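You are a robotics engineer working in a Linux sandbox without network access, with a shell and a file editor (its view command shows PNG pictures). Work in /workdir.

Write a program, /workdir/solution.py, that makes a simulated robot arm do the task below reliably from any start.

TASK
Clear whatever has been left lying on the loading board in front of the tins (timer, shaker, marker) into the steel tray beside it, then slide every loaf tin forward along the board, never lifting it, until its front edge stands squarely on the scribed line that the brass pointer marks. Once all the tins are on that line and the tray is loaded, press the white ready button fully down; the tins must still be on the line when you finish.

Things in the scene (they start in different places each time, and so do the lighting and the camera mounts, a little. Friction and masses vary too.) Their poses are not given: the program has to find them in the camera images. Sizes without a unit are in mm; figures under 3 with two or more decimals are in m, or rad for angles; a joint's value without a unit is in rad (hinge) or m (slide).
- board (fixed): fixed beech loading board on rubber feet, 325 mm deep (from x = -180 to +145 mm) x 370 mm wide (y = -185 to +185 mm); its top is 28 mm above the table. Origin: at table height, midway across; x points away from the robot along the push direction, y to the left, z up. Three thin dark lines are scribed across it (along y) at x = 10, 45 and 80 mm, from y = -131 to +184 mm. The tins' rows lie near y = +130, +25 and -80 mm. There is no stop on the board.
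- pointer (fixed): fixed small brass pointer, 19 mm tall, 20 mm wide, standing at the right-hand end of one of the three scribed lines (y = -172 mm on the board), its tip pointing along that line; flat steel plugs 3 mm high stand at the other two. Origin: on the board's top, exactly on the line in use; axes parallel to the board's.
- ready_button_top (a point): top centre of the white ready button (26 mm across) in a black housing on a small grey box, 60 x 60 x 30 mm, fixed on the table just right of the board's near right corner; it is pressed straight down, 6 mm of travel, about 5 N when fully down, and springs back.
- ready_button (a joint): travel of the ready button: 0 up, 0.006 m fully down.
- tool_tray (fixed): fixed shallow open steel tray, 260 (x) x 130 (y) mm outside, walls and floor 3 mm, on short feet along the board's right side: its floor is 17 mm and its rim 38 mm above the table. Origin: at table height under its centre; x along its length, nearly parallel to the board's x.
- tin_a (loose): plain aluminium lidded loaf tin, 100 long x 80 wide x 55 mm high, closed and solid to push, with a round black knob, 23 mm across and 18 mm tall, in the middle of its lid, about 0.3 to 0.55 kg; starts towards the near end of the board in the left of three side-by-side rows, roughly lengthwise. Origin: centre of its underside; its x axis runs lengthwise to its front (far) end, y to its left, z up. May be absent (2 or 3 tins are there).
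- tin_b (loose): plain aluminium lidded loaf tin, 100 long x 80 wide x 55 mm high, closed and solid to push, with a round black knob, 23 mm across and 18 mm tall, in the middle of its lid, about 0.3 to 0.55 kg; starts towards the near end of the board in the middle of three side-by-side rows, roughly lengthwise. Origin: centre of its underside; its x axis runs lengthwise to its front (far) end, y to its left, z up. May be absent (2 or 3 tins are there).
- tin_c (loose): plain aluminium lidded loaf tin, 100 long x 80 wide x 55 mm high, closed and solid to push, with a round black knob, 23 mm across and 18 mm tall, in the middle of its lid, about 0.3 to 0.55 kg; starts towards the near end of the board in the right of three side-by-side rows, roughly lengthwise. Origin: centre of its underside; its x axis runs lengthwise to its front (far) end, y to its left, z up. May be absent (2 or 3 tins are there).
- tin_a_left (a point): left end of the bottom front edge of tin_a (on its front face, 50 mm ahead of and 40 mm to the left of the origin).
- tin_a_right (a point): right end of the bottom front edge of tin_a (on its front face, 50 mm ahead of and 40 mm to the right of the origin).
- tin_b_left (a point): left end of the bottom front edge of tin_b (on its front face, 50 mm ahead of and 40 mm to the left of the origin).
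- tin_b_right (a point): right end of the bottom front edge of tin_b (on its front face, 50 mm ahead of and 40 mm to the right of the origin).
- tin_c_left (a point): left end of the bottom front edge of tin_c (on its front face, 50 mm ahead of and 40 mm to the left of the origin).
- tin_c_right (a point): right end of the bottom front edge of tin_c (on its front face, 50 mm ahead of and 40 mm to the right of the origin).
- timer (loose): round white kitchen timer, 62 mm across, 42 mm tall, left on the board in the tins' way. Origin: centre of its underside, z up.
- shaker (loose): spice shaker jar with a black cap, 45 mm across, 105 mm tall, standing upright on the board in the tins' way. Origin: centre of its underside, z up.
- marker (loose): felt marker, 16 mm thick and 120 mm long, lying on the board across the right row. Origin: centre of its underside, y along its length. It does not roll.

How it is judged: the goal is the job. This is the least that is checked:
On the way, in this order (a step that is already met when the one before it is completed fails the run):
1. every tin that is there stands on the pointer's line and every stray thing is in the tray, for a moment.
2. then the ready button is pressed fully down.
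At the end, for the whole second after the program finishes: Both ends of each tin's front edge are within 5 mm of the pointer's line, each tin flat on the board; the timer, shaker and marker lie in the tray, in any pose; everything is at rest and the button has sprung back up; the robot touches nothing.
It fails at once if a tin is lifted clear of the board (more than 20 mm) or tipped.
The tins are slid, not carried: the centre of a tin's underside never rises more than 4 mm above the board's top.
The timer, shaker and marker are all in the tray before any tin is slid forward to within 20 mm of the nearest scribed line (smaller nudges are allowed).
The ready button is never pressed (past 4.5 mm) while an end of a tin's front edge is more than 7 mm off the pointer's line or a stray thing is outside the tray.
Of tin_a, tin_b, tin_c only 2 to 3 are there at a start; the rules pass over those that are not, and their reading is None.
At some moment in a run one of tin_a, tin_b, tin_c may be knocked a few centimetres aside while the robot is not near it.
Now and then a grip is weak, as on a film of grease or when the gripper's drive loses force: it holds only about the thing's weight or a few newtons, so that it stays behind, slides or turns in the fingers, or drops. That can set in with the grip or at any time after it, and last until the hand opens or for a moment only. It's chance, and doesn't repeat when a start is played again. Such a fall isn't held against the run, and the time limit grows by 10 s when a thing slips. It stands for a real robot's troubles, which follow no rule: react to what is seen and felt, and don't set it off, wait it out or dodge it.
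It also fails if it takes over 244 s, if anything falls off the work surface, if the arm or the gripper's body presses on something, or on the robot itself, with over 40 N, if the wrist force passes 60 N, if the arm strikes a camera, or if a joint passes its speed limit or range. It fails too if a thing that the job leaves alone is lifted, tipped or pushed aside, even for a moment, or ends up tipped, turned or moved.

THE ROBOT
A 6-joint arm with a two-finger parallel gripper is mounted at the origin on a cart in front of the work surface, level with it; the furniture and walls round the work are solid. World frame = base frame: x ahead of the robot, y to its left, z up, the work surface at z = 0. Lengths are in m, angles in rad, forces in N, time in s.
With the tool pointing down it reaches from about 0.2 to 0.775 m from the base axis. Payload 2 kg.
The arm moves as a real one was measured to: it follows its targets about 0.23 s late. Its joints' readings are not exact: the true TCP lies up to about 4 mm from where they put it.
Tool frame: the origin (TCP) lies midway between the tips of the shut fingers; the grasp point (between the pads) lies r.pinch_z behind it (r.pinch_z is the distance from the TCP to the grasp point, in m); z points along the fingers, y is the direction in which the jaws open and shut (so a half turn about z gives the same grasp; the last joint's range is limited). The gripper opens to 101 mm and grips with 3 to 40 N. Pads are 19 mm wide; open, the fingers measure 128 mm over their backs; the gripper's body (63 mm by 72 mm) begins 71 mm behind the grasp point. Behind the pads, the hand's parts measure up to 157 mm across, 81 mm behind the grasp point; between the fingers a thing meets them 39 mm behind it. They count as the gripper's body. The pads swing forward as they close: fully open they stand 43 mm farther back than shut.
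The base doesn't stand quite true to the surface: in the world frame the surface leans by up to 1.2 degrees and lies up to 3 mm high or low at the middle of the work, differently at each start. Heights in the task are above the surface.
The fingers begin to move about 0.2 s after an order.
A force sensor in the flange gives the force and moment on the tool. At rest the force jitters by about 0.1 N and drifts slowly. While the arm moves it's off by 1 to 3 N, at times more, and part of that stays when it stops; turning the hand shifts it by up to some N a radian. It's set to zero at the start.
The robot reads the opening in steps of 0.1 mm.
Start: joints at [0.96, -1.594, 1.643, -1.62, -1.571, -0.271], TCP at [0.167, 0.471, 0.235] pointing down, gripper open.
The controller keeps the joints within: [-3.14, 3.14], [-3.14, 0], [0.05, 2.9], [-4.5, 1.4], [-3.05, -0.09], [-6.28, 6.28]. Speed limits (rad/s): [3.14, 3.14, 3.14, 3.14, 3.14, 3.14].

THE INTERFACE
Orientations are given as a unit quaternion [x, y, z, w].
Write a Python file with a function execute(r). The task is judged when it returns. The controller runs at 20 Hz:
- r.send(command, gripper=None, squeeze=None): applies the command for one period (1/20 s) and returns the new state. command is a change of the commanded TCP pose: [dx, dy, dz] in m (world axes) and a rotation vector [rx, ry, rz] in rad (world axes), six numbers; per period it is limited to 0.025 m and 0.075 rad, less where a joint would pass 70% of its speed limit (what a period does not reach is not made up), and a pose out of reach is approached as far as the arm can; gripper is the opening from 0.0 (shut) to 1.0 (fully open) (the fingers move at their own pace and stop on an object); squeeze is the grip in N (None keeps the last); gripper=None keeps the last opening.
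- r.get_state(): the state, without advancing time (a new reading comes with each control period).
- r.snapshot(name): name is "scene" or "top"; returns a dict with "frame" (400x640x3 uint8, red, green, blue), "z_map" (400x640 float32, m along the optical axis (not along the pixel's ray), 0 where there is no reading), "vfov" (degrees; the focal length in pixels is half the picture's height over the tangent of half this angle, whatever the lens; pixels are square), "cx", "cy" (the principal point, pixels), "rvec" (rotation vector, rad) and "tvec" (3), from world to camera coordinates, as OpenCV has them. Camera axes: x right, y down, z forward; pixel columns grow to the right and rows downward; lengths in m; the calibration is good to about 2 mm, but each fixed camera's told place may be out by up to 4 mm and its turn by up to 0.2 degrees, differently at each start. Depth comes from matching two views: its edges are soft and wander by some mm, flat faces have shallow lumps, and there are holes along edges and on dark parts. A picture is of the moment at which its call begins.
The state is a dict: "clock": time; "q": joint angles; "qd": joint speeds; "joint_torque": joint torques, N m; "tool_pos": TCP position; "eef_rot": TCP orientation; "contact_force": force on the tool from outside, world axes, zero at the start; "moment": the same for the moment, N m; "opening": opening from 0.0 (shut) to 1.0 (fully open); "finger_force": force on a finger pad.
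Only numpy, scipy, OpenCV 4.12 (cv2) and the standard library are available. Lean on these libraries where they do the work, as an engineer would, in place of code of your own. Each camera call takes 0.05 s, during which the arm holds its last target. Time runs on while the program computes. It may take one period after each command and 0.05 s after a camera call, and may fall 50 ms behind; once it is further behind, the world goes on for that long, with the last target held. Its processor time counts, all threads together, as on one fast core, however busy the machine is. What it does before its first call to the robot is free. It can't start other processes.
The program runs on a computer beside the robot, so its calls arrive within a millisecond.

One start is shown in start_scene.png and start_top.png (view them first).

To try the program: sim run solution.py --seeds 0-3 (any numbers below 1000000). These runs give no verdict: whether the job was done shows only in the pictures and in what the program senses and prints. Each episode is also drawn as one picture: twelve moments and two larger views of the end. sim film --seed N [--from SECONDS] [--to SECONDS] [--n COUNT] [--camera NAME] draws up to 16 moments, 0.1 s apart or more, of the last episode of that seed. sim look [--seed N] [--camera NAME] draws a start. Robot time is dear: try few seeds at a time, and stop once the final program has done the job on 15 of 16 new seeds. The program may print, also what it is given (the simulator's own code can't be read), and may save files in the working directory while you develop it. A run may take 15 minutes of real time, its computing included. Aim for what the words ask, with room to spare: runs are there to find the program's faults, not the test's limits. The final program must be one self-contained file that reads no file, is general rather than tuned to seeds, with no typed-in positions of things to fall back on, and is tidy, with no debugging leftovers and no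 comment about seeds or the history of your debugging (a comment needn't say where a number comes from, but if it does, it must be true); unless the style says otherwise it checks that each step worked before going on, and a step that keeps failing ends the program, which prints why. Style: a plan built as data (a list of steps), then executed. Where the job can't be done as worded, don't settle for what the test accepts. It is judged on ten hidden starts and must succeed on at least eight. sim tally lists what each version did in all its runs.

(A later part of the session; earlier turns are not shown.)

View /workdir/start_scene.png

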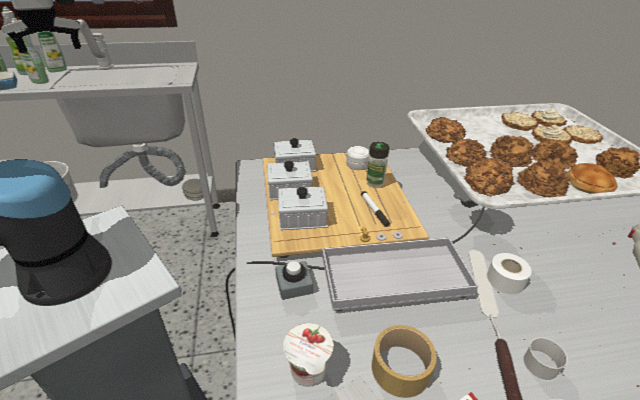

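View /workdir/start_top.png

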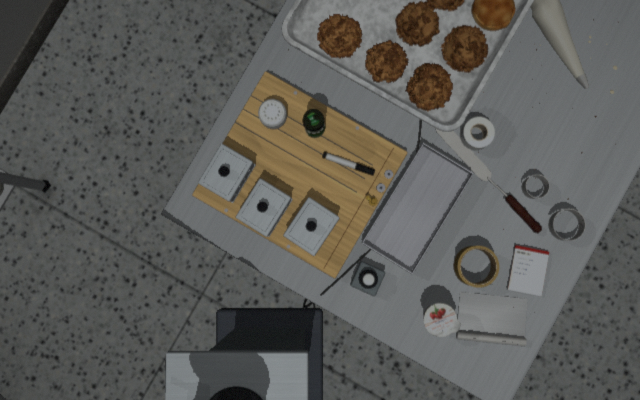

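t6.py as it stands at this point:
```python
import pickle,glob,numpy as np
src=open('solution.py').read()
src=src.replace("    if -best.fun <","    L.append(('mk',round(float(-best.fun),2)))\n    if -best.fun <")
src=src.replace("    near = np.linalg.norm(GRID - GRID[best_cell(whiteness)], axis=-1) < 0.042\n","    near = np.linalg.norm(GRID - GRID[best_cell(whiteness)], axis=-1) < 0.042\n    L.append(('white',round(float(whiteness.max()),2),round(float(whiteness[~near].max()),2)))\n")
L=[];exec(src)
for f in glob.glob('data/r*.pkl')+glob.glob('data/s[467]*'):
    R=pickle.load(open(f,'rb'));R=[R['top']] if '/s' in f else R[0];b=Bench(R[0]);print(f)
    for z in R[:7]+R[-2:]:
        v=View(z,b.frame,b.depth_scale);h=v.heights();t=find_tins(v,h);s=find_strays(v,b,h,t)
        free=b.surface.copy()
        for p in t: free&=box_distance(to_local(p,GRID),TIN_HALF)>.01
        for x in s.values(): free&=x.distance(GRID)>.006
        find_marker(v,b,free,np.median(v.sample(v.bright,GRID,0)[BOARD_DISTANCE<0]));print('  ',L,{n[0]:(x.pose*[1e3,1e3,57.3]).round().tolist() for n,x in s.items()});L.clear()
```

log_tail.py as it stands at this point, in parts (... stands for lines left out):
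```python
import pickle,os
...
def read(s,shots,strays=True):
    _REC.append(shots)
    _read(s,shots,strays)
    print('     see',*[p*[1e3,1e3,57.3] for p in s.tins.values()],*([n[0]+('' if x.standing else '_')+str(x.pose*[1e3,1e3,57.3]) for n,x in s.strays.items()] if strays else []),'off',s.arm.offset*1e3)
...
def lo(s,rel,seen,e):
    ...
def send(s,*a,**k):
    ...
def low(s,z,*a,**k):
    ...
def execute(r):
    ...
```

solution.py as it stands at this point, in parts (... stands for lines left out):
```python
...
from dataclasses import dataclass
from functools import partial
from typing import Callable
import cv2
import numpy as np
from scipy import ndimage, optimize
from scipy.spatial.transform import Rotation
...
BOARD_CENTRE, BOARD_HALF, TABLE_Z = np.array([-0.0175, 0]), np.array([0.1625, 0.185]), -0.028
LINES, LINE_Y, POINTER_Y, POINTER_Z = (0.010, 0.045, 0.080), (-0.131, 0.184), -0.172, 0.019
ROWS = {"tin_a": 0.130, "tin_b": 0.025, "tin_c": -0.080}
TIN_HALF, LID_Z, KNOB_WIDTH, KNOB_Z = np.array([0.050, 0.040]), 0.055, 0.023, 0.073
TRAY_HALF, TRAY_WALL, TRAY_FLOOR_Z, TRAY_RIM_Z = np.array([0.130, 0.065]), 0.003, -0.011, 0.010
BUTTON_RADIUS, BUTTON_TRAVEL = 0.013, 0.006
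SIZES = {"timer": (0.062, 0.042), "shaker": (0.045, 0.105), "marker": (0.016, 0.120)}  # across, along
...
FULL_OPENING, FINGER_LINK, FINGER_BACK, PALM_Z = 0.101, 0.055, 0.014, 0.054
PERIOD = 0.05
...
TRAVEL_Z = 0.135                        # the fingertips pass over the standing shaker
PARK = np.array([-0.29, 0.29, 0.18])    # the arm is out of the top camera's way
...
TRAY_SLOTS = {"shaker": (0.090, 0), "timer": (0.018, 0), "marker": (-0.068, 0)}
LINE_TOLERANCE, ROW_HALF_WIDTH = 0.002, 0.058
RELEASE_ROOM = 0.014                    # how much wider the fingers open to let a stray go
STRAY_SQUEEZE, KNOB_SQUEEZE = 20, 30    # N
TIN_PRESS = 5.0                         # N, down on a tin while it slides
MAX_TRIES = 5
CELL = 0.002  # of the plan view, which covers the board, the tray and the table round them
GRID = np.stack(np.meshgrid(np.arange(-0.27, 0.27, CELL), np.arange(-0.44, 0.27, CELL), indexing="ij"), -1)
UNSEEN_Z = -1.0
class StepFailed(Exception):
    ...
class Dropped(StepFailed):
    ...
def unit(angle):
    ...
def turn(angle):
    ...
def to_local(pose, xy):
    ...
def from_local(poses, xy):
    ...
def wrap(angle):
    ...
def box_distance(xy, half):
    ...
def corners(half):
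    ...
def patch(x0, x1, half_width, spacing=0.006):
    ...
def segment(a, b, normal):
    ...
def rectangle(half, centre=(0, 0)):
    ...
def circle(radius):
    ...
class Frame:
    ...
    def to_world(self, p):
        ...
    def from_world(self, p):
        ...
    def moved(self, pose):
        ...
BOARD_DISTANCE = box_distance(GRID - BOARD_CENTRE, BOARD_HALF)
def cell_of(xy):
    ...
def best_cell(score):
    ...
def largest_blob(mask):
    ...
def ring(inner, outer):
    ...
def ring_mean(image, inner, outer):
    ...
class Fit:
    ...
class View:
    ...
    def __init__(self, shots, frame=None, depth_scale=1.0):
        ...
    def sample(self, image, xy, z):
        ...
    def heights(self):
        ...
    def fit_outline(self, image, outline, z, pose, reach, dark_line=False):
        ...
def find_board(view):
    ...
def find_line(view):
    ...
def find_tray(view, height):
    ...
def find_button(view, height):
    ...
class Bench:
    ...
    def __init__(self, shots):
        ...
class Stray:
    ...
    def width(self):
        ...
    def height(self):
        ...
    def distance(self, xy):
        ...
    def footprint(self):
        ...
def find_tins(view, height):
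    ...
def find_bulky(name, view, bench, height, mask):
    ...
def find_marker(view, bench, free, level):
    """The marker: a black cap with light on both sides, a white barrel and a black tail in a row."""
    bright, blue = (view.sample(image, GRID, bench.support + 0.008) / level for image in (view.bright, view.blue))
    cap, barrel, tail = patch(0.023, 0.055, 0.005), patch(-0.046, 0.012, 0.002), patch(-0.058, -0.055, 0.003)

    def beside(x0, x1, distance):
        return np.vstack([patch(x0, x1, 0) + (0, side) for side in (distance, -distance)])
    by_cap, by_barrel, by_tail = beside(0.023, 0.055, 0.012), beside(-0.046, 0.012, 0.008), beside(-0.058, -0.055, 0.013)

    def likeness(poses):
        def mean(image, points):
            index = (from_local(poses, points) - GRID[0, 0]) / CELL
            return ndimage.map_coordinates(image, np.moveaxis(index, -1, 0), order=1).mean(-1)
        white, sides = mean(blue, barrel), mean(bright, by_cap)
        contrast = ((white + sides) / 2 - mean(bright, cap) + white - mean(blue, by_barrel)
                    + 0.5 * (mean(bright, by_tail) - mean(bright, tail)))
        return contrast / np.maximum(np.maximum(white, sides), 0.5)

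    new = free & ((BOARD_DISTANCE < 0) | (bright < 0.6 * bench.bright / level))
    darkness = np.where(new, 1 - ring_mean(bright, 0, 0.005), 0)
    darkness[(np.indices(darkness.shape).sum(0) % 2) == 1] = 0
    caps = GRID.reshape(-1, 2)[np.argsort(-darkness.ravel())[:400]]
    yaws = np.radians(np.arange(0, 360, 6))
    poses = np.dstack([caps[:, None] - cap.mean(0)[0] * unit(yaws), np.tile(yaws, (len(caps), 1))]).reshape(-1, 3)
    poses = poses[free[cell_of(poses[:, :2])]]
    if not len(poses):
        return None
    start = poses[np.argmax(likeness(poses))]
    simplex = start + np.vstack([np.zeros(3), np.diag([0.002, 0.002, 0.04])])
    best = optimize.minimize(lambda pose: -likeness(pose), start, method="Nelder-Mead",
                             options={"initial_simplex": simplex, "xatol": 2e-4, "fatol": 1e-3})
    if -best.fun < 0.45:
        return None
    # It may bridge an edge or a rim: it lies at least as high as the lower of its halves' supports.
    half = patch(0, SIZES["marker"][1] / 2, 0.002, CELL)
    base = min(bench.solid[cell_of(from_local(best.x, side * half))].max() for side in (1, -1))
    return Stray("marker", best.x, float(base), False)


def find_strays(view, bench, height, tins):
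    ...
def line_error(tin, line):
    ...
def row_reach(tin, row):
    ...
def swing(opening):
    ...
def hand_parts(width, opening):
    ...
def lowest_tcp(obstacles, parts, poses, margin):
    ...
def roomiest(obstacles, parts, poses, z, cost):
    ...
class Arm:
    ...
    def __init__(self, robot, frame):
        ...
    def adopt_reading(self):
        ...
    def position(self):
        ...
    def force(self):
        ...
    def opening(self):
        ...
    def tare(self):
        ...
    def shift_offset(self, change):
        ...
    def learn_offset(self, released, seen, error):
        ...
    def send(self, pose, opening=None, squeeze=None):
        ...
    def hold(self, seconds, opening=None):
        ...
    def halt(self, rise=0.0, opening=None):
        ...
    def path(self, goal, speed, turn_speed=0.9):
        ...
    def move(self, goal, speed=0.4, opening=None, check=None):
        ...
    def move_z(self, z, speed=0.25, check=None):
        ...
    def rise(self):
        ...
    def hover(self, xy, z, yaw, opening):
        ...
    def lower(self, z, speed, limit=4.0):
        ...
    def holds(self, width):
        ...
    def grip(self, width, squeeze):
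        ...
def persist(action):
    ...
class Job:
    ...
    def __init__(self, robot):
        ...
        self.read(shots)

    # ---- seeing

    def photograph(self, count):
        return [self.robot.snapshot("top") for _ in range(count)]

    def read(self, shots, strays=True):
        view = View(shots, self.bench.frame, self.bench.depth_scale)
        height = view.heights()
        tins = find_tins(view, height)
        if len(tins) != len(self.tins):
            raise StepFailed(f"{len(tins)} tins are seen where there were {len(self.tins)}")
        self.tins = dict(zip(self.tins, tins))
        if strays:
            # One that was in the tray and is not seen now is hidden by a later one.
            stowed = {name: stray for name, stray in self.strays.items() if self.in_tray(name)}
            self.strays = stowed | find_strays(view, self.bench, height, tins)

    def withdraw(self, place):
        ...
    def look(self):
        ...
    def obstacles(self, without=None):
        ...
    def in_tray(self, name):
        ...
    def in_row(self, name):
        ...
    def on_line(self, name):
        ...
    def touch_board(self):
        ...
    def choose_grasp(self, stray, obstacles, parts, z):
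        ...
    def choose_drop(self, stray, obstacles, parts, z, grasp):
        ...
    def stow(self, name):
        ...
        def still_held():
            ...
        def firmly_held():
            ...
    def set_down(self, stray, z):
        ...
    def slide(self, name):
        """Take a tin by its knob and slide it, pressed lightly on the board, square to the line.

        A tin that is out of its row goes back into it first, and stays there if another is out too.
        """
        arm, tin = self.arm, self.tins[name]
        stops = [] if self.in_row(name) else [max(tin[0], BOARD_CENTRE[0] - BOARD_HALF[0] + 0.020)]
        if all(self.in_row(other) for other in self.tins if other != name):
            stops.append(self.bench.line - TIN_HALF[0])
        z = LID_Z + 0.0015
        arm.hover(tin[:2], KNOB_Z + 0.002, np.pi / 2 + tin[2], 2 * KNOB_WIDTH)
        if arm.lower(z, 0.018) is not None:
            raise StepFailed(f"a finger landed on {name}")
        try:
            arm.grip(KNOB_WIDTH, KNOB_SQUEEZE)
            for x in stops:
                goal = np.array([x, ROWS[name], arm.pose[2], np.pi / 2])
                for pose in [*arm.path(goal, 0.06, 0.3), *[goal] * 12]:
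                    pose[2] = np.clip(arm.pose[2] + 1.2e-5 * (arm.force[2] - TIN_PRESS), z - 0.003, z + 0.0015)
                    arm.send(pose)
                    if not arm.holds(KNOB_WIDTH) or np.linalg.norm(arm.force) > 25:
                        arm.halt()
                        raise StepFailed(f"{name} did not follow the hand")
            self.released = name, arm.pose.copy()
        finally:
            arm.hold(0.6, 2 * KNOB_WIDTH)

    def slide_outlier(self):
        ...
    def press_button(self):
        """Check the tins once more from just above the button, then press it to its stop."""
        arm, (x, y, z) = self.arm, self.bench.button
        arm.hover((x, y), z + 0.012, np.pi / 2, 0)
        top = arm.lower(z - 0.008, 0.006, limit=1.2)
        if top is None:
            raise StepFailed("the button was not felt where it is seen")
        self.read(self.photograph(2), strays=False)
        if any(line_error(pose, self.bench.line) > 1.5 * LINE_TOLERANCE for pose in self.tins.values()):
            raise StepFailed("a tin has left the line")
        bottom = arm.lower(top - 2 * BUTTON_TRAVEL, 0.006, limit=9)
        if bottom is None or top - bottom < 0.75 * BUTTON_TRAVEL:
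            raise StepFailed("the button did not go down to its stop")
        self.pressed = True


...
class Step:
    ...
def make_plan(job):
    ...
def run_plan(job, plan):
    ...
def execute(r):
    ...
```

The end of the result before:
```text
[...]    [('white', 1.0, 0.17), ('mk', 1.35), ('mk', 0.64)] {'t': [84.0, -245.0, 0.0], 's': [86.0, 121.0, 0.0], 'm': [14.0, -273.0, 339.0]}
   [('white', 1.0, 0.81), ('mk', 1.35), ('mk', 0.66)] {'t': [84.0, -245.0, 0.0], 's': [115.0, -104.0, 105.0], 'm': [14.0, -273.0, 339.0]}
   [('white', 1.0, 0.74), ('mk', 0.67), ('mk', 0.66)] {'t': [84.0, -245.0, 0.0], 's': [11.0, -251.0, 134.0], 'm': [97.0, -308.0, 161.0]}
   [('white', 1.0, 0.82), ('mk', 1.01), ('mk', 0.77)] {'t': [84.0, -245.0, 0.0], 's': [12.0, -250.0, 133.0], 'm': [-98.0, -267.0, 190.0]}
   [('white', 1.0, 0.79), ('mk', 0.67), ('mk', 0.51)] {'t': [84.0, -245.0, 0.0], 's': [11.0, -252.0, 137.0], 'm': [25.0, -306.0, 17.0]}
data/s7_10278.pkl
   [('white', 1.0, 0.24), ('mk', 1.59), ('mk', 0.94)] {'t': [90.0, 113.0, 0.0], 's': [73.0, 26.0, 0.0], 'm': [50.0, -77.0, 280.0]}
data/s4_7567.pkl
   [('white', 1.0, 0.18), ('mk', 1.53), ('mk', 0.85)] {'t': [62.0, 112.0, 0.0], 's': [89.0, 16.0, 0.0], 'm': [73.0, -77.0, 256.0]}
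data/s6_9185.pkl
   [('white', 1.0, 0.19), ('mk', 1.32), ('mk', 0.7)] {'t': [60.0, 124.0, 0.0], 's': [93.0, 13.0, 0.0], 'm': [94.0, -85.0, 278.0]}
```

```bash
cd /workdir; python3 - <<'E'
s=open('solution.py').read()
a=s.index("        contrast = ((white");b=s.index("    new = free &")
s=s[:a]+'''        contrasts = np.array([(white + sides) / 2 - mean(bright, cap), white - mean(blue, by_barrel),
                              np.minimum(mean(bright, by_tail), white) - mean(bright, tail)])
        return np.cbrt(np.maximum(contrasts, 0.01).prod(0)) / np.maximum(np.maximum(white, sides), 0.5)

'''+s[b:]
s=s.replace("if -best.fun < 0.45:","if -best.fun < 0.2:")
open('solution.py','w').write(s)
E
python3 t6.py | sed 's/.*(.white[^)]*),//; s/{.*.m.:/ /' | uniq
```

```text
data/r187275.pkl
 ('mk', 0.6), ('mk', 0.19)]   [55.0, -82.0, 281.0]}
 ('mk', 0.51), ('mk', 0.34)]   [7.0, -238.0, 293.0]}
 ('mk', 0.47), ('mk', 0.34)]   [1.0, -241.0, 291.0]}
 ('mk', 0.39), ('mk', 0.35)]   [1.0, -270.0, 322.0]}
 ('mk', 0.39), ('mk', 0.34)]   [2.0, -270.0, 322.0]}
 ('mk', 0.39), ('mk', 0.33)]   [2.0, -270.0, 322.0]}
 ('mk', 0.44), ('mk', 0.39)]   [-231.0, -193.0, 322.0]}
 ('mk', 0.39), ('mk', 0.34)]   [1.0, -270.0, 322.0]}
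data/r182586.pkl
 ('mk', 0.59), ('mk', 0.21)]   [94.0, -82.0, 258.0]}
 ('mk', 0.45), ('mk', 0.22)]   [-3.0, -265.0, 219.0]}
 ('mk', 0.45), ('mk', 0.24)]   [-3.0, -265.0, 219.0]}
 ('mk', 0.45), ('mk', 0.34)]   [-3.0, -265.0, 219.0]}
 ('mk', 0.45), ('mk', 0.24)]   [-3.0, -265.0, 219.0]}
data/r178839.pkl
 ('mk', 0.56), ('mk', 0.15)]   [64.0, -76.0, 259.0]}
 ('mk', 0.51), ('mk', 0.34)]   [26.0, -238.0, 192.0]}
 ('mk', 0.51), ('mk', 0.33)]   [26.0, -238.0, 192.0]}
 ('mk', 0.51), ('mk', 0.37)]   [26.0, -238.0, 192.0]}
 ('mk', 0.51), ('mk', 0.33)]   [26.0, -238.0, 192.0]}
data/r191548.pkl
 ('mk', 0.64), ('mk', 0.2)]   [73.0, -73.0, 279.0]}
 ('mk', 0.5), ('mk', 0.2)]   [-20.0, -263.0, 320.0]}
 ('mk', 0.49), ('mk', 0.24)]   [-20.0, -263.0, 320.0]}
 ('mk', 0.5), ('mk', 0.24)]   [-20.0, -263.0, 319.0]}
 ('mk', 0.49), ('mk', 0.24)]   [-20.0, -263.0, 319.0]}
 ('mk', 0.49), ('mk', 0.24)]   [-20.0, -263.0, 320.0]}
 ('mk', 0.49), ('mk', 0.35)]   [-20.0, -263.0, 320.0]}
 ('mk', 0.49), ('mk', 0.24)]   [-20.0, -263.0, 320.0]}
data/r185893.pkl
 ('mk', 0.6), ('mk', 0.14)]   [87.0, -72.0, 280.0]}
 ('mk', 0.6), ('mk', 0.23)]   [52.0, -168.0, 311.0]}
 ('mk', 0.49), ('mk', 0.2)]   [14.0, -273.0, 339.0]}
 ('mk', 0.24), ('mk', 0.2)]   [25.0, -306.0, 17.0]}
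 ('mk', 0.3), ('mk', 0.26)]   [-229.0, -301.0, 41.0]}
 ('mk', 0.24), ('mk', 0.16)]   [26.0, -306.0, 17.0]}
data/s7_10278.pkl
 ('mk', 0.63), ('mk', 0.11)]   [50.0, -77.0, 280.0]}
data/s4_7567.pkl
 ('mk', 0.61), ('mk', 0.16)]   [73.0, -77.0, 257.0]}
data/s6_9185.pkl
 ('mk', 0.52), ('mk', 0.14)]   [94.0, -85.0, 278.0]}
```

```bash
cd /workdir; python3 - <<'E'
s=open('solution.py').read()
def rep(a,b):
    global s
    assert s.count(a)==1,a
    s=s.replace(a,b)
rep('''        contrasts = np.array([(white + sides) / 2 - mean(bright, cap), white - mean(blue, by_barrel),
                              np.minimum(mean(bright, by_tail), white) - mean(bright, tail)])
        return np.cbrt(np.maximum(contrasts, 0.01).prod(0)) / np.maximum(np.maximum(white, sides), 0.5)
''','''        contrasts = np.stack([np.minimum(white, sides) - mean(bright, cap), white - mean(blue, by_barrel),
                              np.minimum(mean(bright, by_tail), white) - mean(bright, tail)], -1)
        lighting = np.maximum(np.maximum(white, sides), 0.6)
        return (np.maximum(contrasts, 0.01) ** (0.55, 0.2, 0.25)).prod(-1) / lighting
''')
rep('''    def read(self, shots, strays=True):
''','''    def read(self, shots):
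        """Find the tins, and the strays as long as one of them has yet to go into the tray."""
''')
rep("        if strays:\n","        if not all(map(self.in_tray, SIZES)):\n")
rep("self.read(self.photograph(2), strays=False)","self.read(self.photograph(2))")
open('solution.py','w').write(s)
t=open('log_tail.py').read().replace("_read(s,shots,strays)","_read(s,shots)");open('log_tail.py','w').write(t)
E
python3 t6.py | sed 's/.*(.white[^)]*),//; s/{.*.m.:/ /' | uniq
```

```text
data/r187275.pkl
 ('mk', 0.64), ('mk', 0.19)]   [55.0, -82.0, 281.0]}
 ('mk', 0.6), ('mk', 0.27)]   [7.0, -237.0, 292.0]}
 ('mk', 0.56), ('mk', 0.27)]   [1.0, -241.0, 291.0]}
 ('mk', 0.51), ('mk', 0.27)]   [1.0, -270.0, 322.0]}
 ('mk', 0.51), ('mk', 0.27)]   [2.0, -270.0, 322.0]}
 ('mk', 0.52), ('mk', 0.27)]   [2.0, -270.0, 322.0]}
 ('mk', 0.51), ('mk', 0.44)]   [2.0, -270.0, 322.0]}
 ('mk', 0.52), ('mk', 0.34)]   [1.0, -270.0, 322.0]}
data/r182586.pkl
 ('mk', 0.62), ('mk', 0.18)]   [94.0, -82.0, 258.0]}
 ('mk', 0.51), ('mk', 0.21)]   [-3.0, -265.0, 219.0]}
 ('mk', 0.51), ('mk', 0.13)]   [-3.0, -265.0, 219.0]}
 ('mk', 0.51), ('mk', 0.26)]   [-3.0, -265.0, 219.0]}
 ('mk', 0.52), ('mk', 0.26)]   [-3.0, -265.0, 219.0]}
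 ('mk', 0.51), ('mk', 0.34)]   [-3.0, -265.0, 219.0]}
 ('mk', 0.51), ('mk', 0.26)]   [-3.0, -265.0, 219.0]}
data/r178839.pkl
 ('mk', 0.6), ('mk', 0.22)]   [65.0, -76.0, 258.0]}
 ('mk', 0.53), ('mk', 0.33)]   [26.0, -238.0, 192.0]}
 ('mk', 0.53), ('mk', 0.32)]   [26.0, -238.0, 192.0]}
 ('mk', 0.53), ('mk', 0.31)]   [26.0, -238.0, 192.0]}
 ('mk', 0.53), ('mk', 0.3)]   [26.0, -238.0, 192.0]}
 ('mk', 0.54), ('mk', 0.38)]   [26.0, -238.0, 192.0]}
 ('mk', 0.53), ('mk', 0.32)]   [26.0, -238.0, 192.0]}
data/r191548.pkl
 ('mk', 0.7), ('mk', 0.21)]   [73.0, -73.0, 279.0]}
 ('mk', 0.54), ('mk', 0.21)]   [-20.0, -263.0, 320.0]}
 ('mk', 0.54), ('mk', 0.3)]   [-20.0, -263.0, 320.0]}
data/r185893.pkl
 ('mk', 0.64), ('mk', 0.13)]   [87.0, -72.0, 280.0]}
 ('mk', 0.58), ('mk', 0.2)]   [53.0, -169.0, 311.0]}
 ('mk', 0.56), ('mk', 0.17)]   [14.0, -273.0, 339.0]}
 ('mk', 0.57), ('mk', 0.16)]   [14.0, -273.0, 339.0]}
 ('mk', 0.56), ('mk', 0.16)]   [14.0, -273.0, 339.0]}
 ('mk', 0.56), ('mk', 0.17)]   [14.0, -273.0, 339.0]}
 ('mk', 0.28), ('mk', 0.17)]   [94.0, -308.0, 161.0]}
 ('mk', 0.28), ('mk', 0.26)]   [94.0, -308.0, 161.0]}
 ('mk', 0.28), ('mk', 0.21)]   [97.0, -308.0, 161.0]}
data/s7_10278.pkl
 ('mk', 0.66), ('mk', 0.16)]   [50.0, -77.0, 280.0]}
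data/s4_7567.pkl
 ('mk', 0.64), ('mk', 0.18)]   [72.0, -77.0, 257.0]}
data/s6_9185.pkl
 ('mk', 0.56), ('mk', 0.16)]   [94.0, -85.0, 277.0]}
```

```bash
cd /workdir; sed -i 's/if -best.fun < 0.2:/if -best.fun < 0.38:/; s/z - 0.003, z + 0.0015)/z - 0.0025, z + 0.0015)/' solution.py; cat solution.py log_tail.py drop_tail.py > dropped.py; time sim run dropped.py --seeds 10-11
```

```text
seed 10: ran (85.88 s, 1.32 s of it while the program computed)
  peaks (forces smoothed over 0.04 s; joint_speed as a share of its limit): {'wrist_N': 16.64, 'joint_speed': 0.52}
  printed:
         see [-119.2  130.7    2. ] [-119.5  -84.3   -2.8] t[64.4 15.   0. ] s[ 65.6 120.9   0. ] m_[ 77.  -79.  259.3] off [0. 0. 0.]
      0.4 s  feel the board's height
         contact 4.0 (goal -18.0)
      8.5 s  put the shaker in the tray
         TEST DROP at [ 126.1 -193.9  116.9]
      failed: the shaker slipped out of the fingers
         see [-78.5 148.1   2.1] [-119.5  -84.3   -2.8] t[64.4 15.   0. ] s_[ 140.1 -249.9   83.9] m_[ 77.  -78.7 259.4] off [0. 0. 4.]
     23.9 s  put the timer in the tray
         TEST DROP at [  53.7 -177.2   47.9]
      failed: the timer slipped out of the fingers
         see [-78.5 148.1   2.1] [-119.5  -84.3   -2.8] s_[ 140.3 -252.4   83.1] t_[ -49.4 -248.1 -152.4] m_[ 77.  -79.  259.4] off [0. 0. 4.]
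     37.0 s  put the marker in the tray
         TEST DROP at [  38.9 -204.8   65.5]
      failed: the marker slipped out of the fingers
         see [-78.5 148.1   2.1] [-119.5  -84.3   -2.8] s_[ 140.5 -253.1   84.5] t_[ -50.3 -248.6 -142.4] m_[  50.4 -261.2  222.8] off [0. 0. 4.]
     50.1 s  get the tins into their rows
         see [ -5.2 130.1  -0. ] [-119.5  -84.3   -2.8] s_[ 140.5 -253.1   84.5] t_[ -50.3 -248.6 -142.4] m_[  50.4 -261.2  222.8] off [0. 0. 4.]
         rel [ -5.  130.   56.6  90. ] surprise -0.1
     62.7 s  slide tin_c to the line
         see [ -5.2 130.1  -0. ] [ -5.1 -78.6   0. ] s_[ 140.5 -253.1   84.5] t_[ -50.3 -248.6 -142.4] m_[  50.4 -261.2  222.8] off [-0.  -0.1  4. ]
         rel [ -5.  -80.   56.8  90. ] surprise -1.4
     74.4 s  press the ready button
         contact 24.3 (goal 8.7)
         see [ -5.2 130.1  -0. ] [ -5.1 -78.6   0. ] s_[ 140.5 -253.1   84.5] t_[ -50.3 -248.6 -142.4] m_[  50.4 -261.2  222.8] off [-0.  -0.9  4. ]
         contact 18.2 (goal 12.3)
         see [ -5.2 130.2  -0. ] [ -5.1 -78.6   0.1] s_[ 140.5 -253.1   84.5] t_[ -50.3 -248.6 -142.4] m_[  50.4 -261.2  222.8] off [-0.  -0.9  4. ]
    Done. Tray loaded, button pressed; off the line by: tin_a 0.2 mm, tin_c 0.2 mm
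    tag 200794
seed 11: ran (155.72 s, 2.12 s of it while the program computed)
  peaks (forces smoothed over 0.04 s; joint_speed as a share of its limit): {'wrist_N': 23.42, 'joint_speed': 0.55}
  printed:
         see [-120.4  133.4   -4.3] [-112.7   22.6    4.6] [-113.8  -83.8   -3.4] t[ 95.4 115.9   0. ] s[64.2 19.4  0. ] m_[ 64.5 -85.  285.4] off [0. 0. 0.]
      0.3 s  feel the board's height
         contact 2.5 (goal -18.0)
      8.5 s  put the shaker in the tray
         TEST DROP at [ 109.5 -118.2  110.9]
      failed: the shaker slipped out of the fingers
         see [-120.5  133.4   -4.4] [-112.3   27.3    4.1] [-82.3 -51.9   4.7] t[ 95.4 115.9   0. ] s_[  41.5 -127.5 -166.1] m_[ 43.5 -45.  263.5] off [0.  0.  2.5]
     22.2 s  put the shaker in the tray
         contact -8.5 (goal -14.0)
         see [-120.5  133.4   -4.4] [-112.3   27.3    4.1] [-82.3 -51.9   4.8] t[ 95.4 115.9   0. ] s_[ 111.6 -271.5 -177.7] m_[ 43.7 -44.4 263.8] off [0.  0.  2.5]
     44.2 s  put the timer in the tray
         TEST DROP at [ 48.5 -67.2  47.9]
      failed: the timer slipped out of the fingers
         see [-120.4  133.4   -4.3] [-112.3   27.3    4.1] [-82.3 -51.9   4.8] s_[ 112.6 -272.5 -176.1] t[  15.8 -164.3    0. ] m_[ 44.3 -41.6 263.4] off [0.  0.  2.5]
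     58.1 s  put the timer in the tray
         contact -9.9 (goal -14.5)
         see [-120.4  133.4   -4.3] [-112.3   27.3    4.1] [-82.3 -51.9   4.7] s_[ 110.3 -272.  -176.8] t[  -8.9 -264.5    0. ] m_[ 44.2 -41.6 263.6] off [0.  0.  2.5]
         rel [  -2.3 -263.2   -8.9   -1.9] surprise 6.6
     75.4 s  put the marker in the tray
         TEST DROP at [  51.  -115.2   45.5]
      failed: the marker slipped out of the fingers
         see [-120.5  133.4   -4.3] [-112.3   27.3    4.1] [-82.3 -51.9   4.7] s_[ 111.2 -272.4 -178.5] t[  -9.  -264.5    0. ] m_[  56.5 -138.8  214.5] off [ 5.2 -0.2  2.5]
     87.6 s  put the marker in the tray
         contact -10.6 (goal -14.5)
         see [-120.4  133.4   -4.3] [-112.2   27.3    4.1] [-82.3 -51.9   4.8] s_[ 111.8 -272.6 -176.6] t[  -8.7 -264.3    0. ] m_[  67.5 -231.   178. ] off [ 5.2 -0.2  2.5]
         rel [  40.5 -225.4   -9.6  -91.9] surprise -4.7
    105.2 s  get the tins into their rows
         see [-120.4  133.4   -4.3] [-112.2   26.9    3.9] [ 30.  -80.1  -0.2] s_[ 111.8 -272.6 -176.6] t[  -8.7 -264.3    0. ] m_[  67.5 -231.   178. ] off [5.4 3.6 2.5]
         rel [ 30.  -80.   56.2  90. ] surprise 0.1
    119.8 s  slide tin_a to the line
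         see [ 29.9 128.6   0. ] [-112.2   26.8    3.8] [ 30.  -80.1  -0.2] s_[ 111.8 -272.6 -176.6] t[  -8.7 -264.3    0. ] m_[  67.5 -231.   178. ] off [5.4 3.7 2.5]
         rel [ 30.  130.   56.3  90. ] surprise 1.4
    131.4 s  slide tin_b to the line
         see [ 29.9 128.6   0. ] [29.9 25.4  0.1] [ 30.  -79.9  -0.2] s_[ 111.8 -272.6 -176.6] t[  -8.7 -264.3    0. ] m_[  67.5 -231.   178. ] off [5.4 4.4 2.5]
         rel [30.  25.  56.3 90. ] surprise -0.4
    143.3 s  press the ready button
         contact 23.2 (goal 12.9)
         see [ 29.9 128.6   0.1] [29.9 25.4  0.1] [ 30.1 -80.   -0.2] s_[ 111.8 -272.6 -176.6] t[  -8.7 -264.3    0. ] m_[  67.5 -231.   178. ] off [5.4 4.2 2.5]
         contact 17.1 (goal 11.2)
         see [ 29.9 128.6   0.1] [29.9 25.4  0.1] [ 30.  -80.   -0.2] s_[ 111.8 -272.6 -176.6] t[  -8.7 -264.3    0. ] m_[  67.5 -231.   178. ] off [5.4 4.2 2.5]
    Done. Tray loaded, button pressed; off the line by: tin_a 0.2 mm, tin_b 0.2 mm, tin_c 0.2 mm
    tag 195897
seed 10 drawn, picture: /workdir/pics/film_16_10.png
seed 11 drawn, picture: /workdir/pics/film_16_11.png
2 run

real	7m33.692s
user	0m0.051s
sys	0m0.021s
```

View /workdir/pics/film_16_10.png

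View /workdir/pics/film_16_11.png

```bash
cd /workdir; sed -n '/^# -* room for the hand/,$p' solution.py; awk 'length>120' solution.py
```

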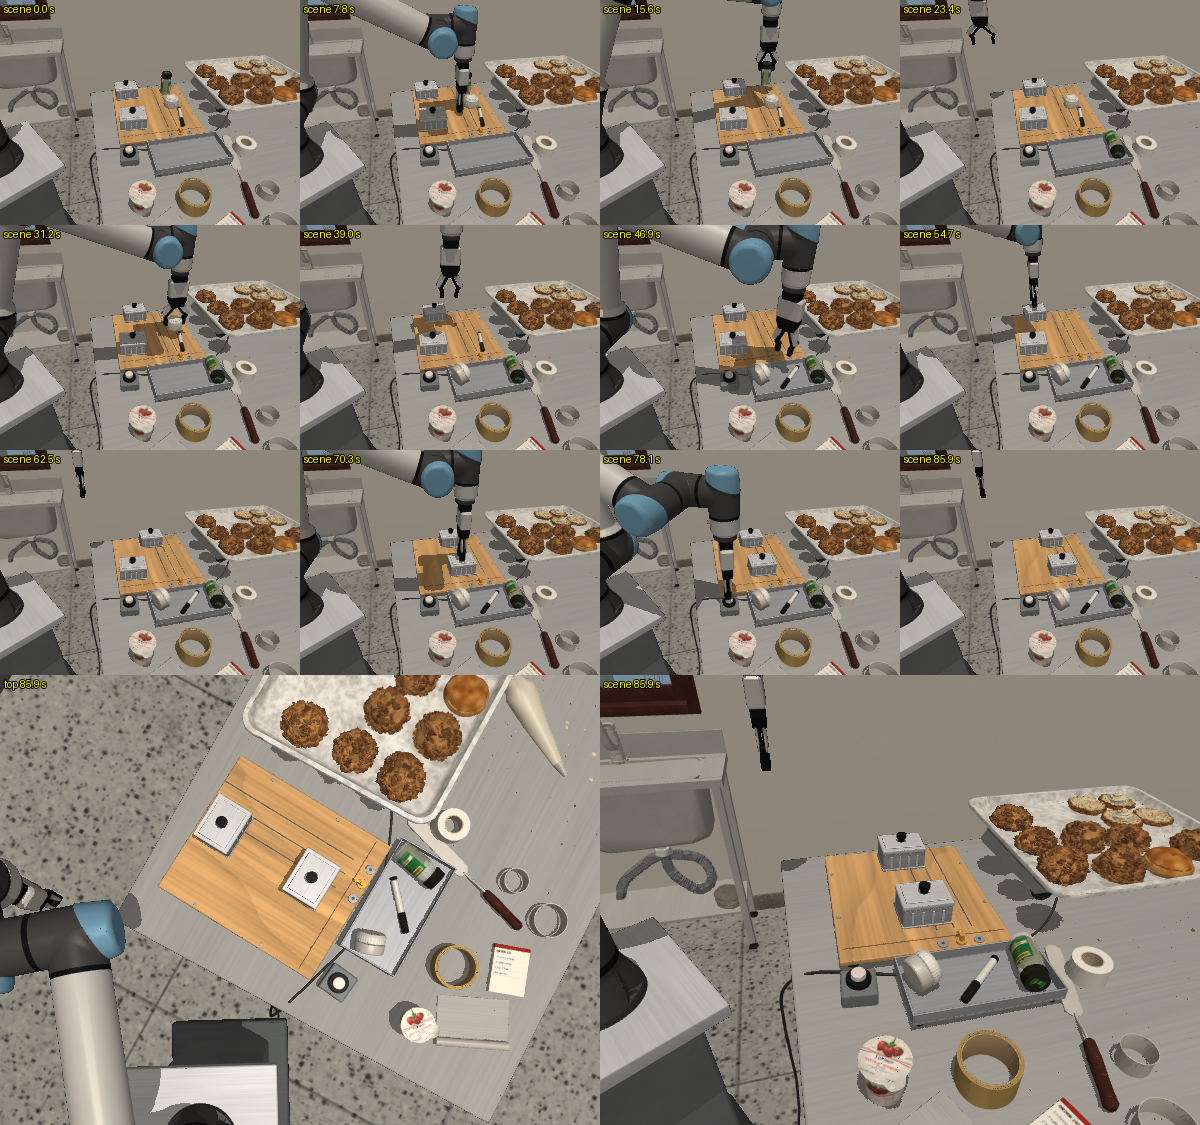

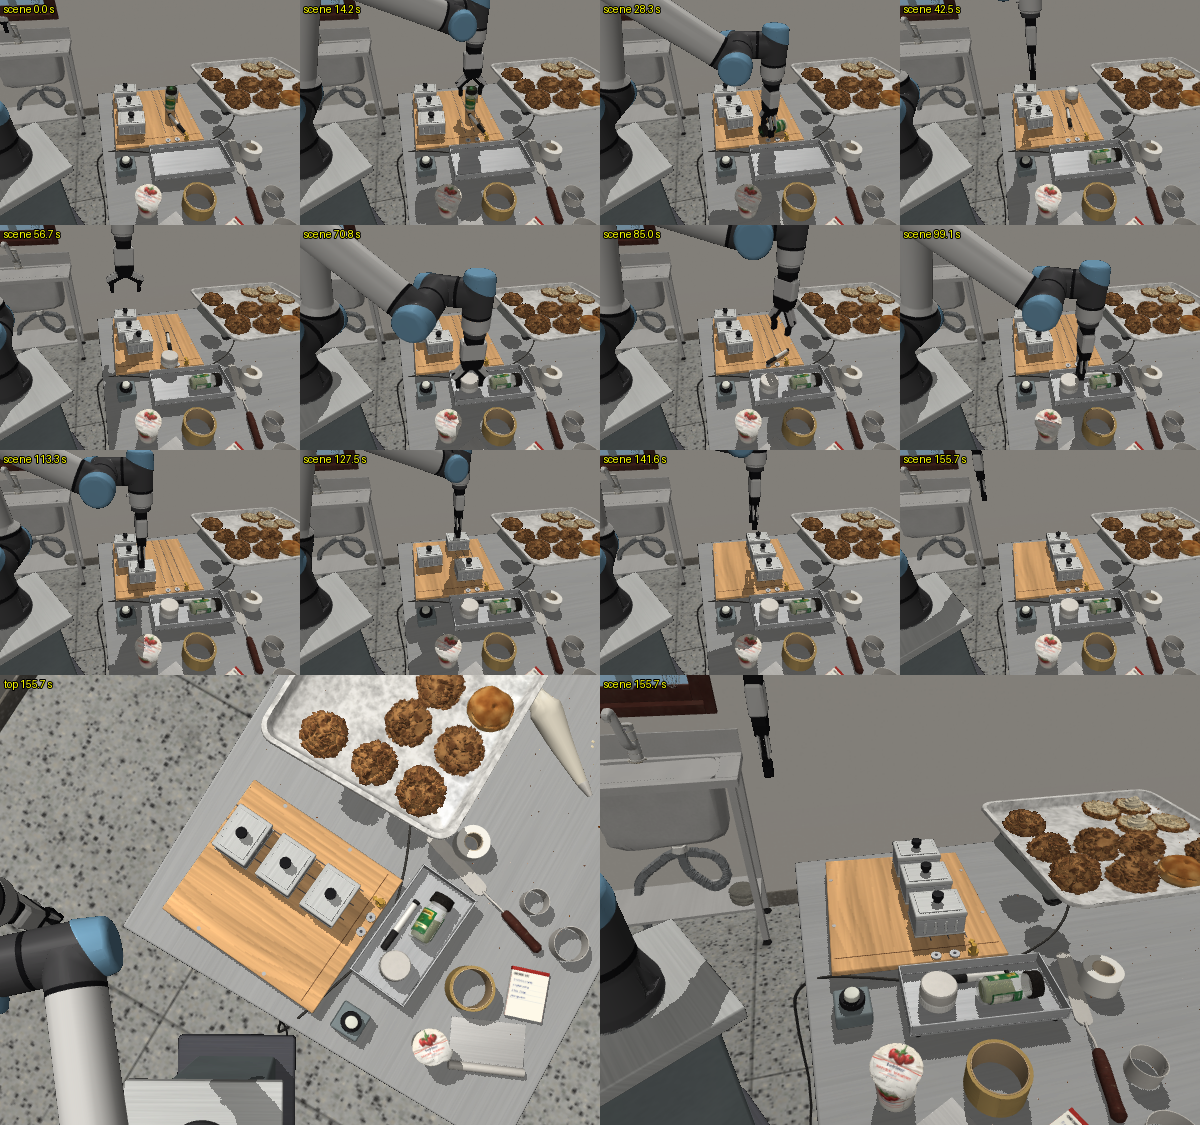

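```text
# ---------------------------------------------------------------- room for the hand

def swing(opening):
    """How far the fingertips stand back from the TCP at an opening."""
    rest = 0.058
    return FINGER_LINK * (np.sqrt(1 - rest ** 2) - np.sqrt(1 - (rest + opening / 2 / FINGER_LINK) ** 2))


def hand_parts(width, opening):
    """The hand working between two openings, as (points in plan, height above the TCP); jaws along x."""
    finger = patch(width / 2, opening / 2 + FINGER_BACK, 0.010)
    links = patch(-opening / 2 - 0.030, opening / 2 + 0.030, 0.016)
    return [(np.vstack([finger, -finger]), swing(width)),
            (links, swing(width) + 0.035),
            (patch(-0.079, 0.079, 0.036, 0.010), 0.080)]


def lowest_tcp(obstacles, parts, poses, margin):
    """For each pose, the lowest TCP height at which all parts stay `margin` away from the obstacles."""
    grown = cv2.dilate(obstacles, ring(0, margin))
    return np.max([grown[cell_of(from_local(poses, points))].max(-1) - z for points, z in parts], axis=0)


def roomiest(obstacles, parts, poses, z, cost):
    """The cheapest of the poses that leave the most room for the parts with the TCP at z."""
    for margin in (0.012, 0.009, 0.006, 0.003):
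        excess = lowest_tcp(obstacles, parts, poses, margin) - z
        if excess.min() < 0.001:
            return poses[np.argmin(np.where(excess < 0.001, cost, np.inf))]
    return poses[np.argmin(excess + 0.001 * cost)]


# ---------------------------------------------------------------- the arm

class Arm:
    """Moves the TCP, square to the board, through poses (x, y, z, direction of the jaws)."""

    def __init__(self, robot, frame):
        self.robot, self.frame = robot, frame
        self.offset = np.zeros(3)               # where the arm finds a thing, less where the camera sees it
        self.doubt = np.eye(2) * 0.004 ** 2     # covariance of the offset's x and y
        self.state = robot.get_state()
        self.adopt_reading()
        self.tare()

    def adopt_reading(self):
        """Take the pose that the arm reads as the pose that it has been sent to."""
        self.sent = np.array(self.state["tool_pos"]), Rotation.from_quat(self.state["eef_rot"])
        jaws = self.frame.axes.T @ self.sent[1].as_matrix()[:, 1]
        self.pose = np.array([*self.position, np.arctan2(jaws[1], jaws[0])])

    @property
    def position(self):
        return self.frame.from_world(np.array(self.state["tool_pos"])) - self.offset

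    @property
    def force(self):
        return np.array(self.state["contact_force"]) @ self.frame.axes - self.force_zero

    @property
    def opening(self):
        return self.state["opening"] * FULL_OPENING

    def tare(self):
        self.force_zero = np.array(self.state["contact_force"]) @ self.frame.axes

    def shift_offset(self, change):
        self.offset += change
        self.pose[:3] -= change

    def learn_offset(self, released, seen, error):
        """A thing let go at a pose was centred between the jaws: compare that with where it is seen."""
        jaws = unit(released[3])
        surprise = jaws @ (released[:2] - seen[:2])
        if abs(surprise) < 3.5 * np.sqrt(jaws @ self.doubt @ jaws + error ** 2):
            gain = self.doubt @ jaws / (jaws @ self.doubt @ jaws + error ** 2)
            self.shift_offset(np.append(gain * surprise, 0))
            self.doubt += np.eye(2) * 0.0005 ** 2 - np.outer(gain, jaws @ self.doubt)

    def send(self, pose, opening=None, squeeze=None):
        self.pose = np.array(pose, float)
        jaws, down = np.append(unit(pose[3]), 0), np.array([0, 0, -1])
        position = self.frame.to_world(self.pose[:3] + self.offset)
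        rotation = Rotation.from_matrix(self.frame.axes @ np.column_stack([np.cross(jaws, down), jaws, down]))
        command = np.append(position - self.sent[0], (rotation * self.sent[1].inv()).as_rotvec())
        self.sent = position, rotation
        self.state = self.robot.send(command, None if opening is None else opening / FULL_OPENING, squeeze)

    def hold(self, seconds, opening=None):
        for _ in range(round(seconds / PERIOD)):
            self.send(self.pose, opening)

    def halt(self, rise=0.0, opening=None):
        """Stop where the arm is now, which is behind where it has been sent."""
        self.send([*(self.position + [0, 0, rise]), self.pose[3]], opening)
        self.hold(0.2)

    def path(self, goal, speed, turn_speed=0.9):
        """Poses, one a period, along a straight line that starts and ends gently."""
        change = np.array(goal) - self.pose
        duration = max(1.5 * np.linalg.norm(change[:3]) / speed, 1.5 * abs(change[3]) / turn_speed, 0.4)
        t = np.linspace(0, 1, int(duration / PERIOD) + 2)[1:, None]
        return self.pose + change * t * t * (3 - 2 * t)

    def move(self, goal, speed=0.4, opening=None, check=None):
        for pose in self.path(goal, speed):
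            self.send(pose, opening)
            if np.linalg.norm(self.force) > 20:
                self.halt(rise=0.005)
                raise StepFailed("the hand bumped into something")
            if check:
                check()

    def move_z(self, z, speed=0.25, check=None):
        self.move([*self.pose[:2], z, self.pose[3]], speed, check=check)

    def rise(self):
        """Straight up to the travelling height, away from whatever the hand may be pressing on."""
        for pose in self.path([*self.pose[:2], max(self.pose[2], TRAVEL_Z), self.pose[3]], 0.2):
            self.send(pose)
        self.tare()

    def hover(self, xy, z, yaw, opening):
        """Come to rest over a place, by way of the travelling height."""
        self.move([*xy, TRAVEL_Z, yaw], opening=opening)
        self.hold(0.2)
        self.move_z(min(z, TRAVEL_Z))
        self.hold(0.3)
        self.tare()

    def lower(self, z, speed, limit=4.0):
        """Go down to z or until something pushes back; returns the height of the contact, if any."""
        settling = 6
        while settling:
            settling -= self.pose[2] <= z
            self.send([*self.pose[:2], max(z, self.pose[2] - speed * PERIOD), self.pose[3]])
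            if self.force[2] > limit:
                contact = self.position[2]
                self.halt(rise=0.001)
                return contact
        return None

    def holds(self, width):
        return 0.55 * width < self.opening < 1.35 * width

    def grip(self, width, squeeze):
        """Close on something of a known width, giving way upwards if the fingertips meet a surface."""
        openings = []
        while len(openings) < 8 or (np.ptp(openings[-4:]) > 0.0003 and len(openings) < 50):
            give = np.clip((self.force[2] - 10) * 0.0001, 0, 0.002)
            self.send(self.pose + [0, 0, give, 0], 0, squeeze)
            openings.append(self.opening)
        if not self.holds(width):
            raise StepFailed(f"the fingers closed to {self.opening * 1000:.0f} mm, not {width * 1000:.0f} mm")



# ---------------------------------------------------------------- the job

def persist(action):
    """Repeat an action that only gathers information until it works, or give up."""
    for _ in range(MAX_TRIES - 1):
        try:
            return action()
        except StepFailed as problem:
            print(f"  trying again: {problem}")
    return action()


class Job:
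    """What is known of the scene, the tests on it and the actions."""

    def __init__(self, robot):
        self.robot = robot
        shots = self.photograph(4)
        self.bench = Bench(shots)
        self.arm = Arm(robot, self.bench.frame)
        self.start = self.arm.position
        view = View(shots, self.bench.frame, self.bench.depth_scale)
        self.tins = {min(ROWS, key=lambda name: abs(ROWS[name] - pose[1])): pose
                     for pose in find_tins(view, view.heights())}
        if len(self.tins) < 2:
            raise StepFailed("fewer than two tins were found")
        self.strays = {}
        self.released = None    # (name, hand pose) of the thing last set down
        self.levelled = self.pressed = False
        self.read(shots)

    # ---- seeing

    def photograph(self, count):
        return [self.robot.snapshot("top") for _ in range(count)]

    def read(self, shots):
        """Find the tins, and the strays as long as one of them has yet to go into the tray."""
        view = View(shots, self.bench.frame, self.bench.depth_scale)
        height = view.heights()
        tins = find_tins(view, height)
        if len(tins) != len(self.tins):
            raise StepFailed(f"{len(tins)} tins are seen where there were {len(self.tins)}")
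        self.tins = dict(zip(self.tins, tins))
        if not all(map(self.in_tray, SIZES)):
            # One that was in the tray and is not seen now is hidden by a later one.
            stowed = {name: stray for name, stray in self.strays.items() if self.in_tray(name)}
            self.strays = stowed | find_strays(view, self.bench, height, tins)

    def withdraw(self, place):
        arm = self.arm
        arm.rise()
        arm.move([*place, np.clip(arm.pose[3], 0, np.pi / 2)])
        arm.hold(0.6)
        if np.linalg.norm(arm.position - arm.pose[:3]) > 0.002:
            arm.hold(0.5)
            arm.adopt_reading()
        arm.tare()

    def look(self):
        """Get out of the camera's way and find the loose things again; farther off if one is missing."""
        self.withdraw(PARK)
        try:
            self.read(self.photograph(3))
            complete = len(self.strays) == len(SIZES)
        except StepFailed:
            complete = False
        if not complete:
            self.withdraw(self.start)
            persist(lambda: self.read(self.photograph(3)))
        if self.released:
            name, pose = self.released
            self.released = None
            if name in self.tins:
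                self.arm.learn_offset(pose, self.tins[name], 0.001)
            elif name in self.strays and (name == "marker" or self.strays[name].standing):
                self.arm.learn_offset(pose, self.strays[name].pose, 0.002)

    def obstacles(self, without=None):
        """A plan view of the top of everything but one thing."""
        top = self.bench.solid.astype(np.float32)
        for pose in self.tins.values():
            top[box_distance(to_local(pose, GRID), TIN_HALF) < 0] = LID_Z
            top[np.linalg.norm(GRID - pose[:2], axis=-1) < KNOB_WIDTH / 2] = KNOB_Z
        for name, stray in self.strays.items():
            if name != without:
                top = np.maximum(top, np.where(stray.distance(GRID) < 0, stray.base + stray.height, -1))
        return top.astype(np.float32)

    # ---- tests

    def in_tray(self, name):
        stray = self.strays.get(name)
        if stray is None:
            return False
        outline = to_local(self.bench.tray, from_local(stray.pose, stray.footprint()))
        return box_distance(outline, TRAY_HALF).max() < 0.004

    def in_row(self, name):
        return row_reach(self.tins[name], ROWS[name]) < ROW_HALF_WIDTH

    def on_line(self, name):
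        return line_error(self.tins[name], self.bench.line) < LINE_TOLERANCE

    # ---- actions

    def touch_board(self):
        """Learn the board's height as the arm reads it, at a free spot near the middle."""
        poses = np.array([(x, y, np.pi / 2) for x in np.arange(-0.04, 0.041, 0.01) for y in np.arange(-0.1, 0.11, 0.02)])
        spot = roomiest(self.obstacles(), hand_parts(0, 0.010), poses, 0, np.hypot(poses[:, 0], poses[:, 1] + 0.03))
        self.arm.hover(spot[:2], 0.018, spot[2], 0)
        contact = self.arm.lower(-0.018, 0.007, limit=2.5)
        if contact is None:
            raise StepFailed("the board was not felt where it is seen")
        self.arm.shift_offset(np.array([0, 0, contact]))
        self.levelled = True

    def choose_grasp(self, stray, obstacles, parts, z):
        """The hand's pose in plan: any way round a standing stray, across a lying one."""
        if stray.standing:
            yaws = np.radians(np.arange(-90, 90, 10))
            return roomiest(obstacles, parts, np.array([(*stray.pose[:2], yaw) for yaw in yaws]), z, np.abs(yaws))
        shifts = SIZES[stray.name][1] * np.array([0, -0.1, 0.1, -0.2, 0.2])
        yaw = wrap(stray.pose[2] + np.pi / 2)
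        grasps = np.array([(*(stray.pose[:2] + shift * unit(stray.pose[2])), yaw) for shift in shifts])
        return roomiest(obstacles, parts, grasps, z, np.abs(shifts))

    def choose_drop(self, stray, obstacles, parts, z, grasp):
        """The hand's pose for letting go in the tray; the first of the parts is the stray itself."""
        tray, spots = self.bench.tray, patch(-0.100, 0.100, 0.036, 0.007)
        yaws = np.radians([0, 90] if stray.standing else np.arange(-90, 91, 18))
        drops = np.array([(*xy, yaw) for xy in spots for yaw in yaws])
        footprint = parts[0][0]
        drops = drops[box_distance(from_local(drops, footprint), TRAY_HALF - TRAY_WALL).max(1) < -0.006]
        detour = np.linalg.norm(drops[:, :2] - TRAY_SLOTS[stray.name], axis=1)
        drops = np.column_stack([from_local(tray, drops[:, :2]), drops[:, 2] + tray[2]])
        return roomiest(obstacles, parts, drops, z, detour + 0.005 * np.abs(drops[:, 2] - grasp[2]))

    def stow(self, name):
        """Pick a stray up, carry it low and set it down in the tray."""
        arm, stray = self.arm, self.strays.get(name)
        if stray is None:
            raise StepFailed(f"the {name} is not in view")
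        obstacles = self.obstacles(without=name)
        opening = min(stray.width + 0.028, FULL_OPENING - 0.010)
        hand = hand_parts(stray.width, opening)
        grasp_z = stray.base + max(0.0025, stray.height - PALM_Z + 0.012)
        grasp = self.choose_grasp(stray, obstacles, hand, grasp_z)
        top = stray.base + stray.height

        def still_held():
            if not arm.holds(stray.width):
                arm.halt(rise=0.010, opening=opening)
                raise Dropped(f"the {name} slipped out of the fingers")

        def firmly_held():
            still_held()
            if arm.state["finger_force"] < 0.2 * STRAY_SQUEEZE:
                arm.halt()
                raise StepFailed(f"the grip on the {name} is weak")

        clear_z = max(top - swing(opening), lowest_tcp(obstacles, hand, grasp, 0.008))
        arm.hover(grasp[:2], clear_z + 0.008, grasp[2], opening)
        if arm.lower(grasp_z, 0.022) is not None:
            arm.move_z(arm.pose[2] + swing(opening) - swing(stray.width))
        hang = arm.pose[2] - stray.base     # from the TCP down to the thing's underside
        load = [(to_local(grasp, from_local(stray.pose, stray.footprint())), -hang),
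                *hand_parts(stray.width, stray.width + RELEASE_ROOM)]
        drop = self.choose_drop(stray, obstacles, load, TRAY_FLOOR_Z + hang, grasp)
        # High enough to clear the way, and for the fingers to come off a thing that stays behind.
        way = np.linspace(grasp, drop, 60)
        carry_z = max(lowest_tcp(obstacles, load, way[8:], 0.008).max() + 0.012,
                      lowest_tcp(obstacles, load, way[1:8], 0.002).max() + 0.012,
                      top + 0.006)
        try:
            arm.grip(stray.width, STRAY_SQUEEZE)
            arm.move_z(carry_z, 0.08, firmly_held)
            arm.hold(0.4)
            firmly_held()
            arm.move([*drop[:2], carry_z, drop[2]], 0.15, check=still_held)
        except Dropped:
            raise
        except StepFailed:
            self.set_down(stray, self.bench.support[cell_of(arm.pose[:2])] + hang)
            raise
        if not self.set_down(stray, TRAY_FLOOR_Z + hang):
            raise Dropped(f"the {name} slipped out over the tray")
        self.released = name, arm.pose.copy()

    def set_down(self, stray, z):
        """Lower what is in the hand until it rests, at a TCP height of about z, and let go.

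        Returns whether it was still held.
        """
        arm = self.arm
        arm.hold(0.4)
        if arm.force[2] < 8:
            arm.tare()
        if arm.holds(stray.width) and arm.lower(z + 0.006, 0.020) is None:
            arm.lower(z - 0.006, 0.008, limit=3)
        held = arm.holds(stray.width)
        arm.hold(0.6, min(max(arm.opening, stray.width) + RELEASE_ROOM, FULL_OPENING))
        return held

    def slide(self, name):
        """Take a tin by its knob and slide it, pressed lightly on the board, square to the line.

        A tin that is out of its row goes back into it first, and stays there if another is out too.
        """
        arm, tin = self.arm, self.tins[name]
        stops = [] if self.in_row(name) else [max(tin[0], BOARD_CENTRE[0] - BOARD_HALF[0] + 0.020)]
        if all(self.in_row(other) for other in self.tins if other != name):
            stops.append(self.bench.line - TIN_HALF[0])
        z = LID_Z + 0.0015
        arm.hover(tin[:2], KNOB_Z + 0.002, np.pi / 2 + tin[2], 2 * KNOB_WIDTH)
        if arm.lower(z, 0.018) is not None:
            raise StepFailed(f"a finger landed on {name}")
        try:
            arm.grip(KNOB_WIDTH, KNOB_SQUEEZE)
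            for x in stops:
                goal = np.array([x, ROWS[name], arm.pose[2], np.pi / 2])
                for pose in [*arm.path(goal, 0.06, 0.3), *[goal] * 12]:
                    pose[2] = np.clip(arm.pose[2] + 1.2e-5 * (arm.force[2] - TIN_PRESS), z - 0.0025, z + 0.0015)
                    arm.send(pose)
                    if not arm.holds(KNOB_WIDTH) or np.linalg.norm(arm.force) > 25:
                        arm.halt()
                        raise StepFailed(f"{name} did not follow the hand")
            self.released = name, arm.pose.copy()
        finally:
            arm.hold(0.6, 2 * KNOB_WIDTH)

    def slide_outlier(self):
        """Slide the tin that is farthest out of its row, so that the others can pass."""
        self.slide(max(self.tins, key=lambda name: row_reach(self.tins[name], ROWS[name])))

    def press_button(self):
        """Check the tins once more from just above the button, then press it to its stop."""
        arm, (x, y, z) = self.arm, self.bench.button
        arm.hover((x, y), z + 0.012, np.pi / 2, 0)
        top = arm.lower(z - 0.008, 0.006, limit=1.2)
        if top is None:
            raise StepFailed("the button was not felt where it is seen")
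        self.read(self.photograph(2))
        if any(line_error(pose, self.bench.line) > 1.5 * LINE_TOLERANCE for pose in self.tins.values()):
            raise StepFailed("a tin has left the line")
        bottom = arm.lower(top - 2 * BUTTON_TRAVEL, 0.006, limit=9)
        if bottom is None or top - bottom < 0.75 * BUTTON_TRAVEL:
            raise StepFailed("the button did not go down to its stop")
        self.pressed = True


# ---------------------------------------------------------------- the plan

@dataclass
class Step:
    name: str
    done: Callable[[], bool]
    action: Callable[[], None]
    look_after: bool = True
    tries: int = 0


def make_plan(job):
    return [
        Step("feel the board's height", lambda: job.levelled, job.touch_board, look_after=False),
        *[Step(f"put the {name} in the tray", partial(job.in_tray, name), partial(job.stow, name))
          for name in TRAY_SLOTS],
        Step("get the tins into their rows", lambda: all(map(job.in_row, job.tins)), job.slide_outlier),
        *[Step(f"slide {name} to the line", partial(job.on_line, name), partial(job.slide, name))
          for name in job.tins],
        Step("press the ready button", lambda: job.pressed, job.press_button),
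    ]


def run_plan(job, plan):
    while step := next((step for step in plan if not step.done()), None):
        if step.tries == MAX_TRIES:
            raise StepFailed(f"could not {step.name} in {MAX_TRIES} tries")
        step.tries += 1
        print(f"{job.arm.state['clock']:5.1f} s  {step.name}")
        try:
            step.action()
        except StepFailed as problem:
            print(f"  failed: {problem}")
        if step.look_after:
            job.look()
        else:
            job.arm.rise()


def execute(r):
    try:
        job = persist(partial(Job, r))
        run_plan(job, make_plan(job))
    except StepFailed as problem:
        print(f"Stopped: {problem}")
        return
    errors = ", ".join(f"{name} {line_error(pose, job.bench.line) * 1000:.1f} mm" for name, pose in job.tins.items())
    print(f"Done. Tray loaded, button pressed; off the line by: {errors}")
    by_cap, by_barrel, by_tail = beside(0.023, 0.055, 0.012), beside(-0.046, 0.012, 0.008), beside(-0.058, -0.055, 0.013)
        poses = np.array([(x, y, np.pi / 2) for x in np.arange(-0.04, 0.041, 0.01) for y in np.arange(-0.1, 0.11, 0.02)])
```

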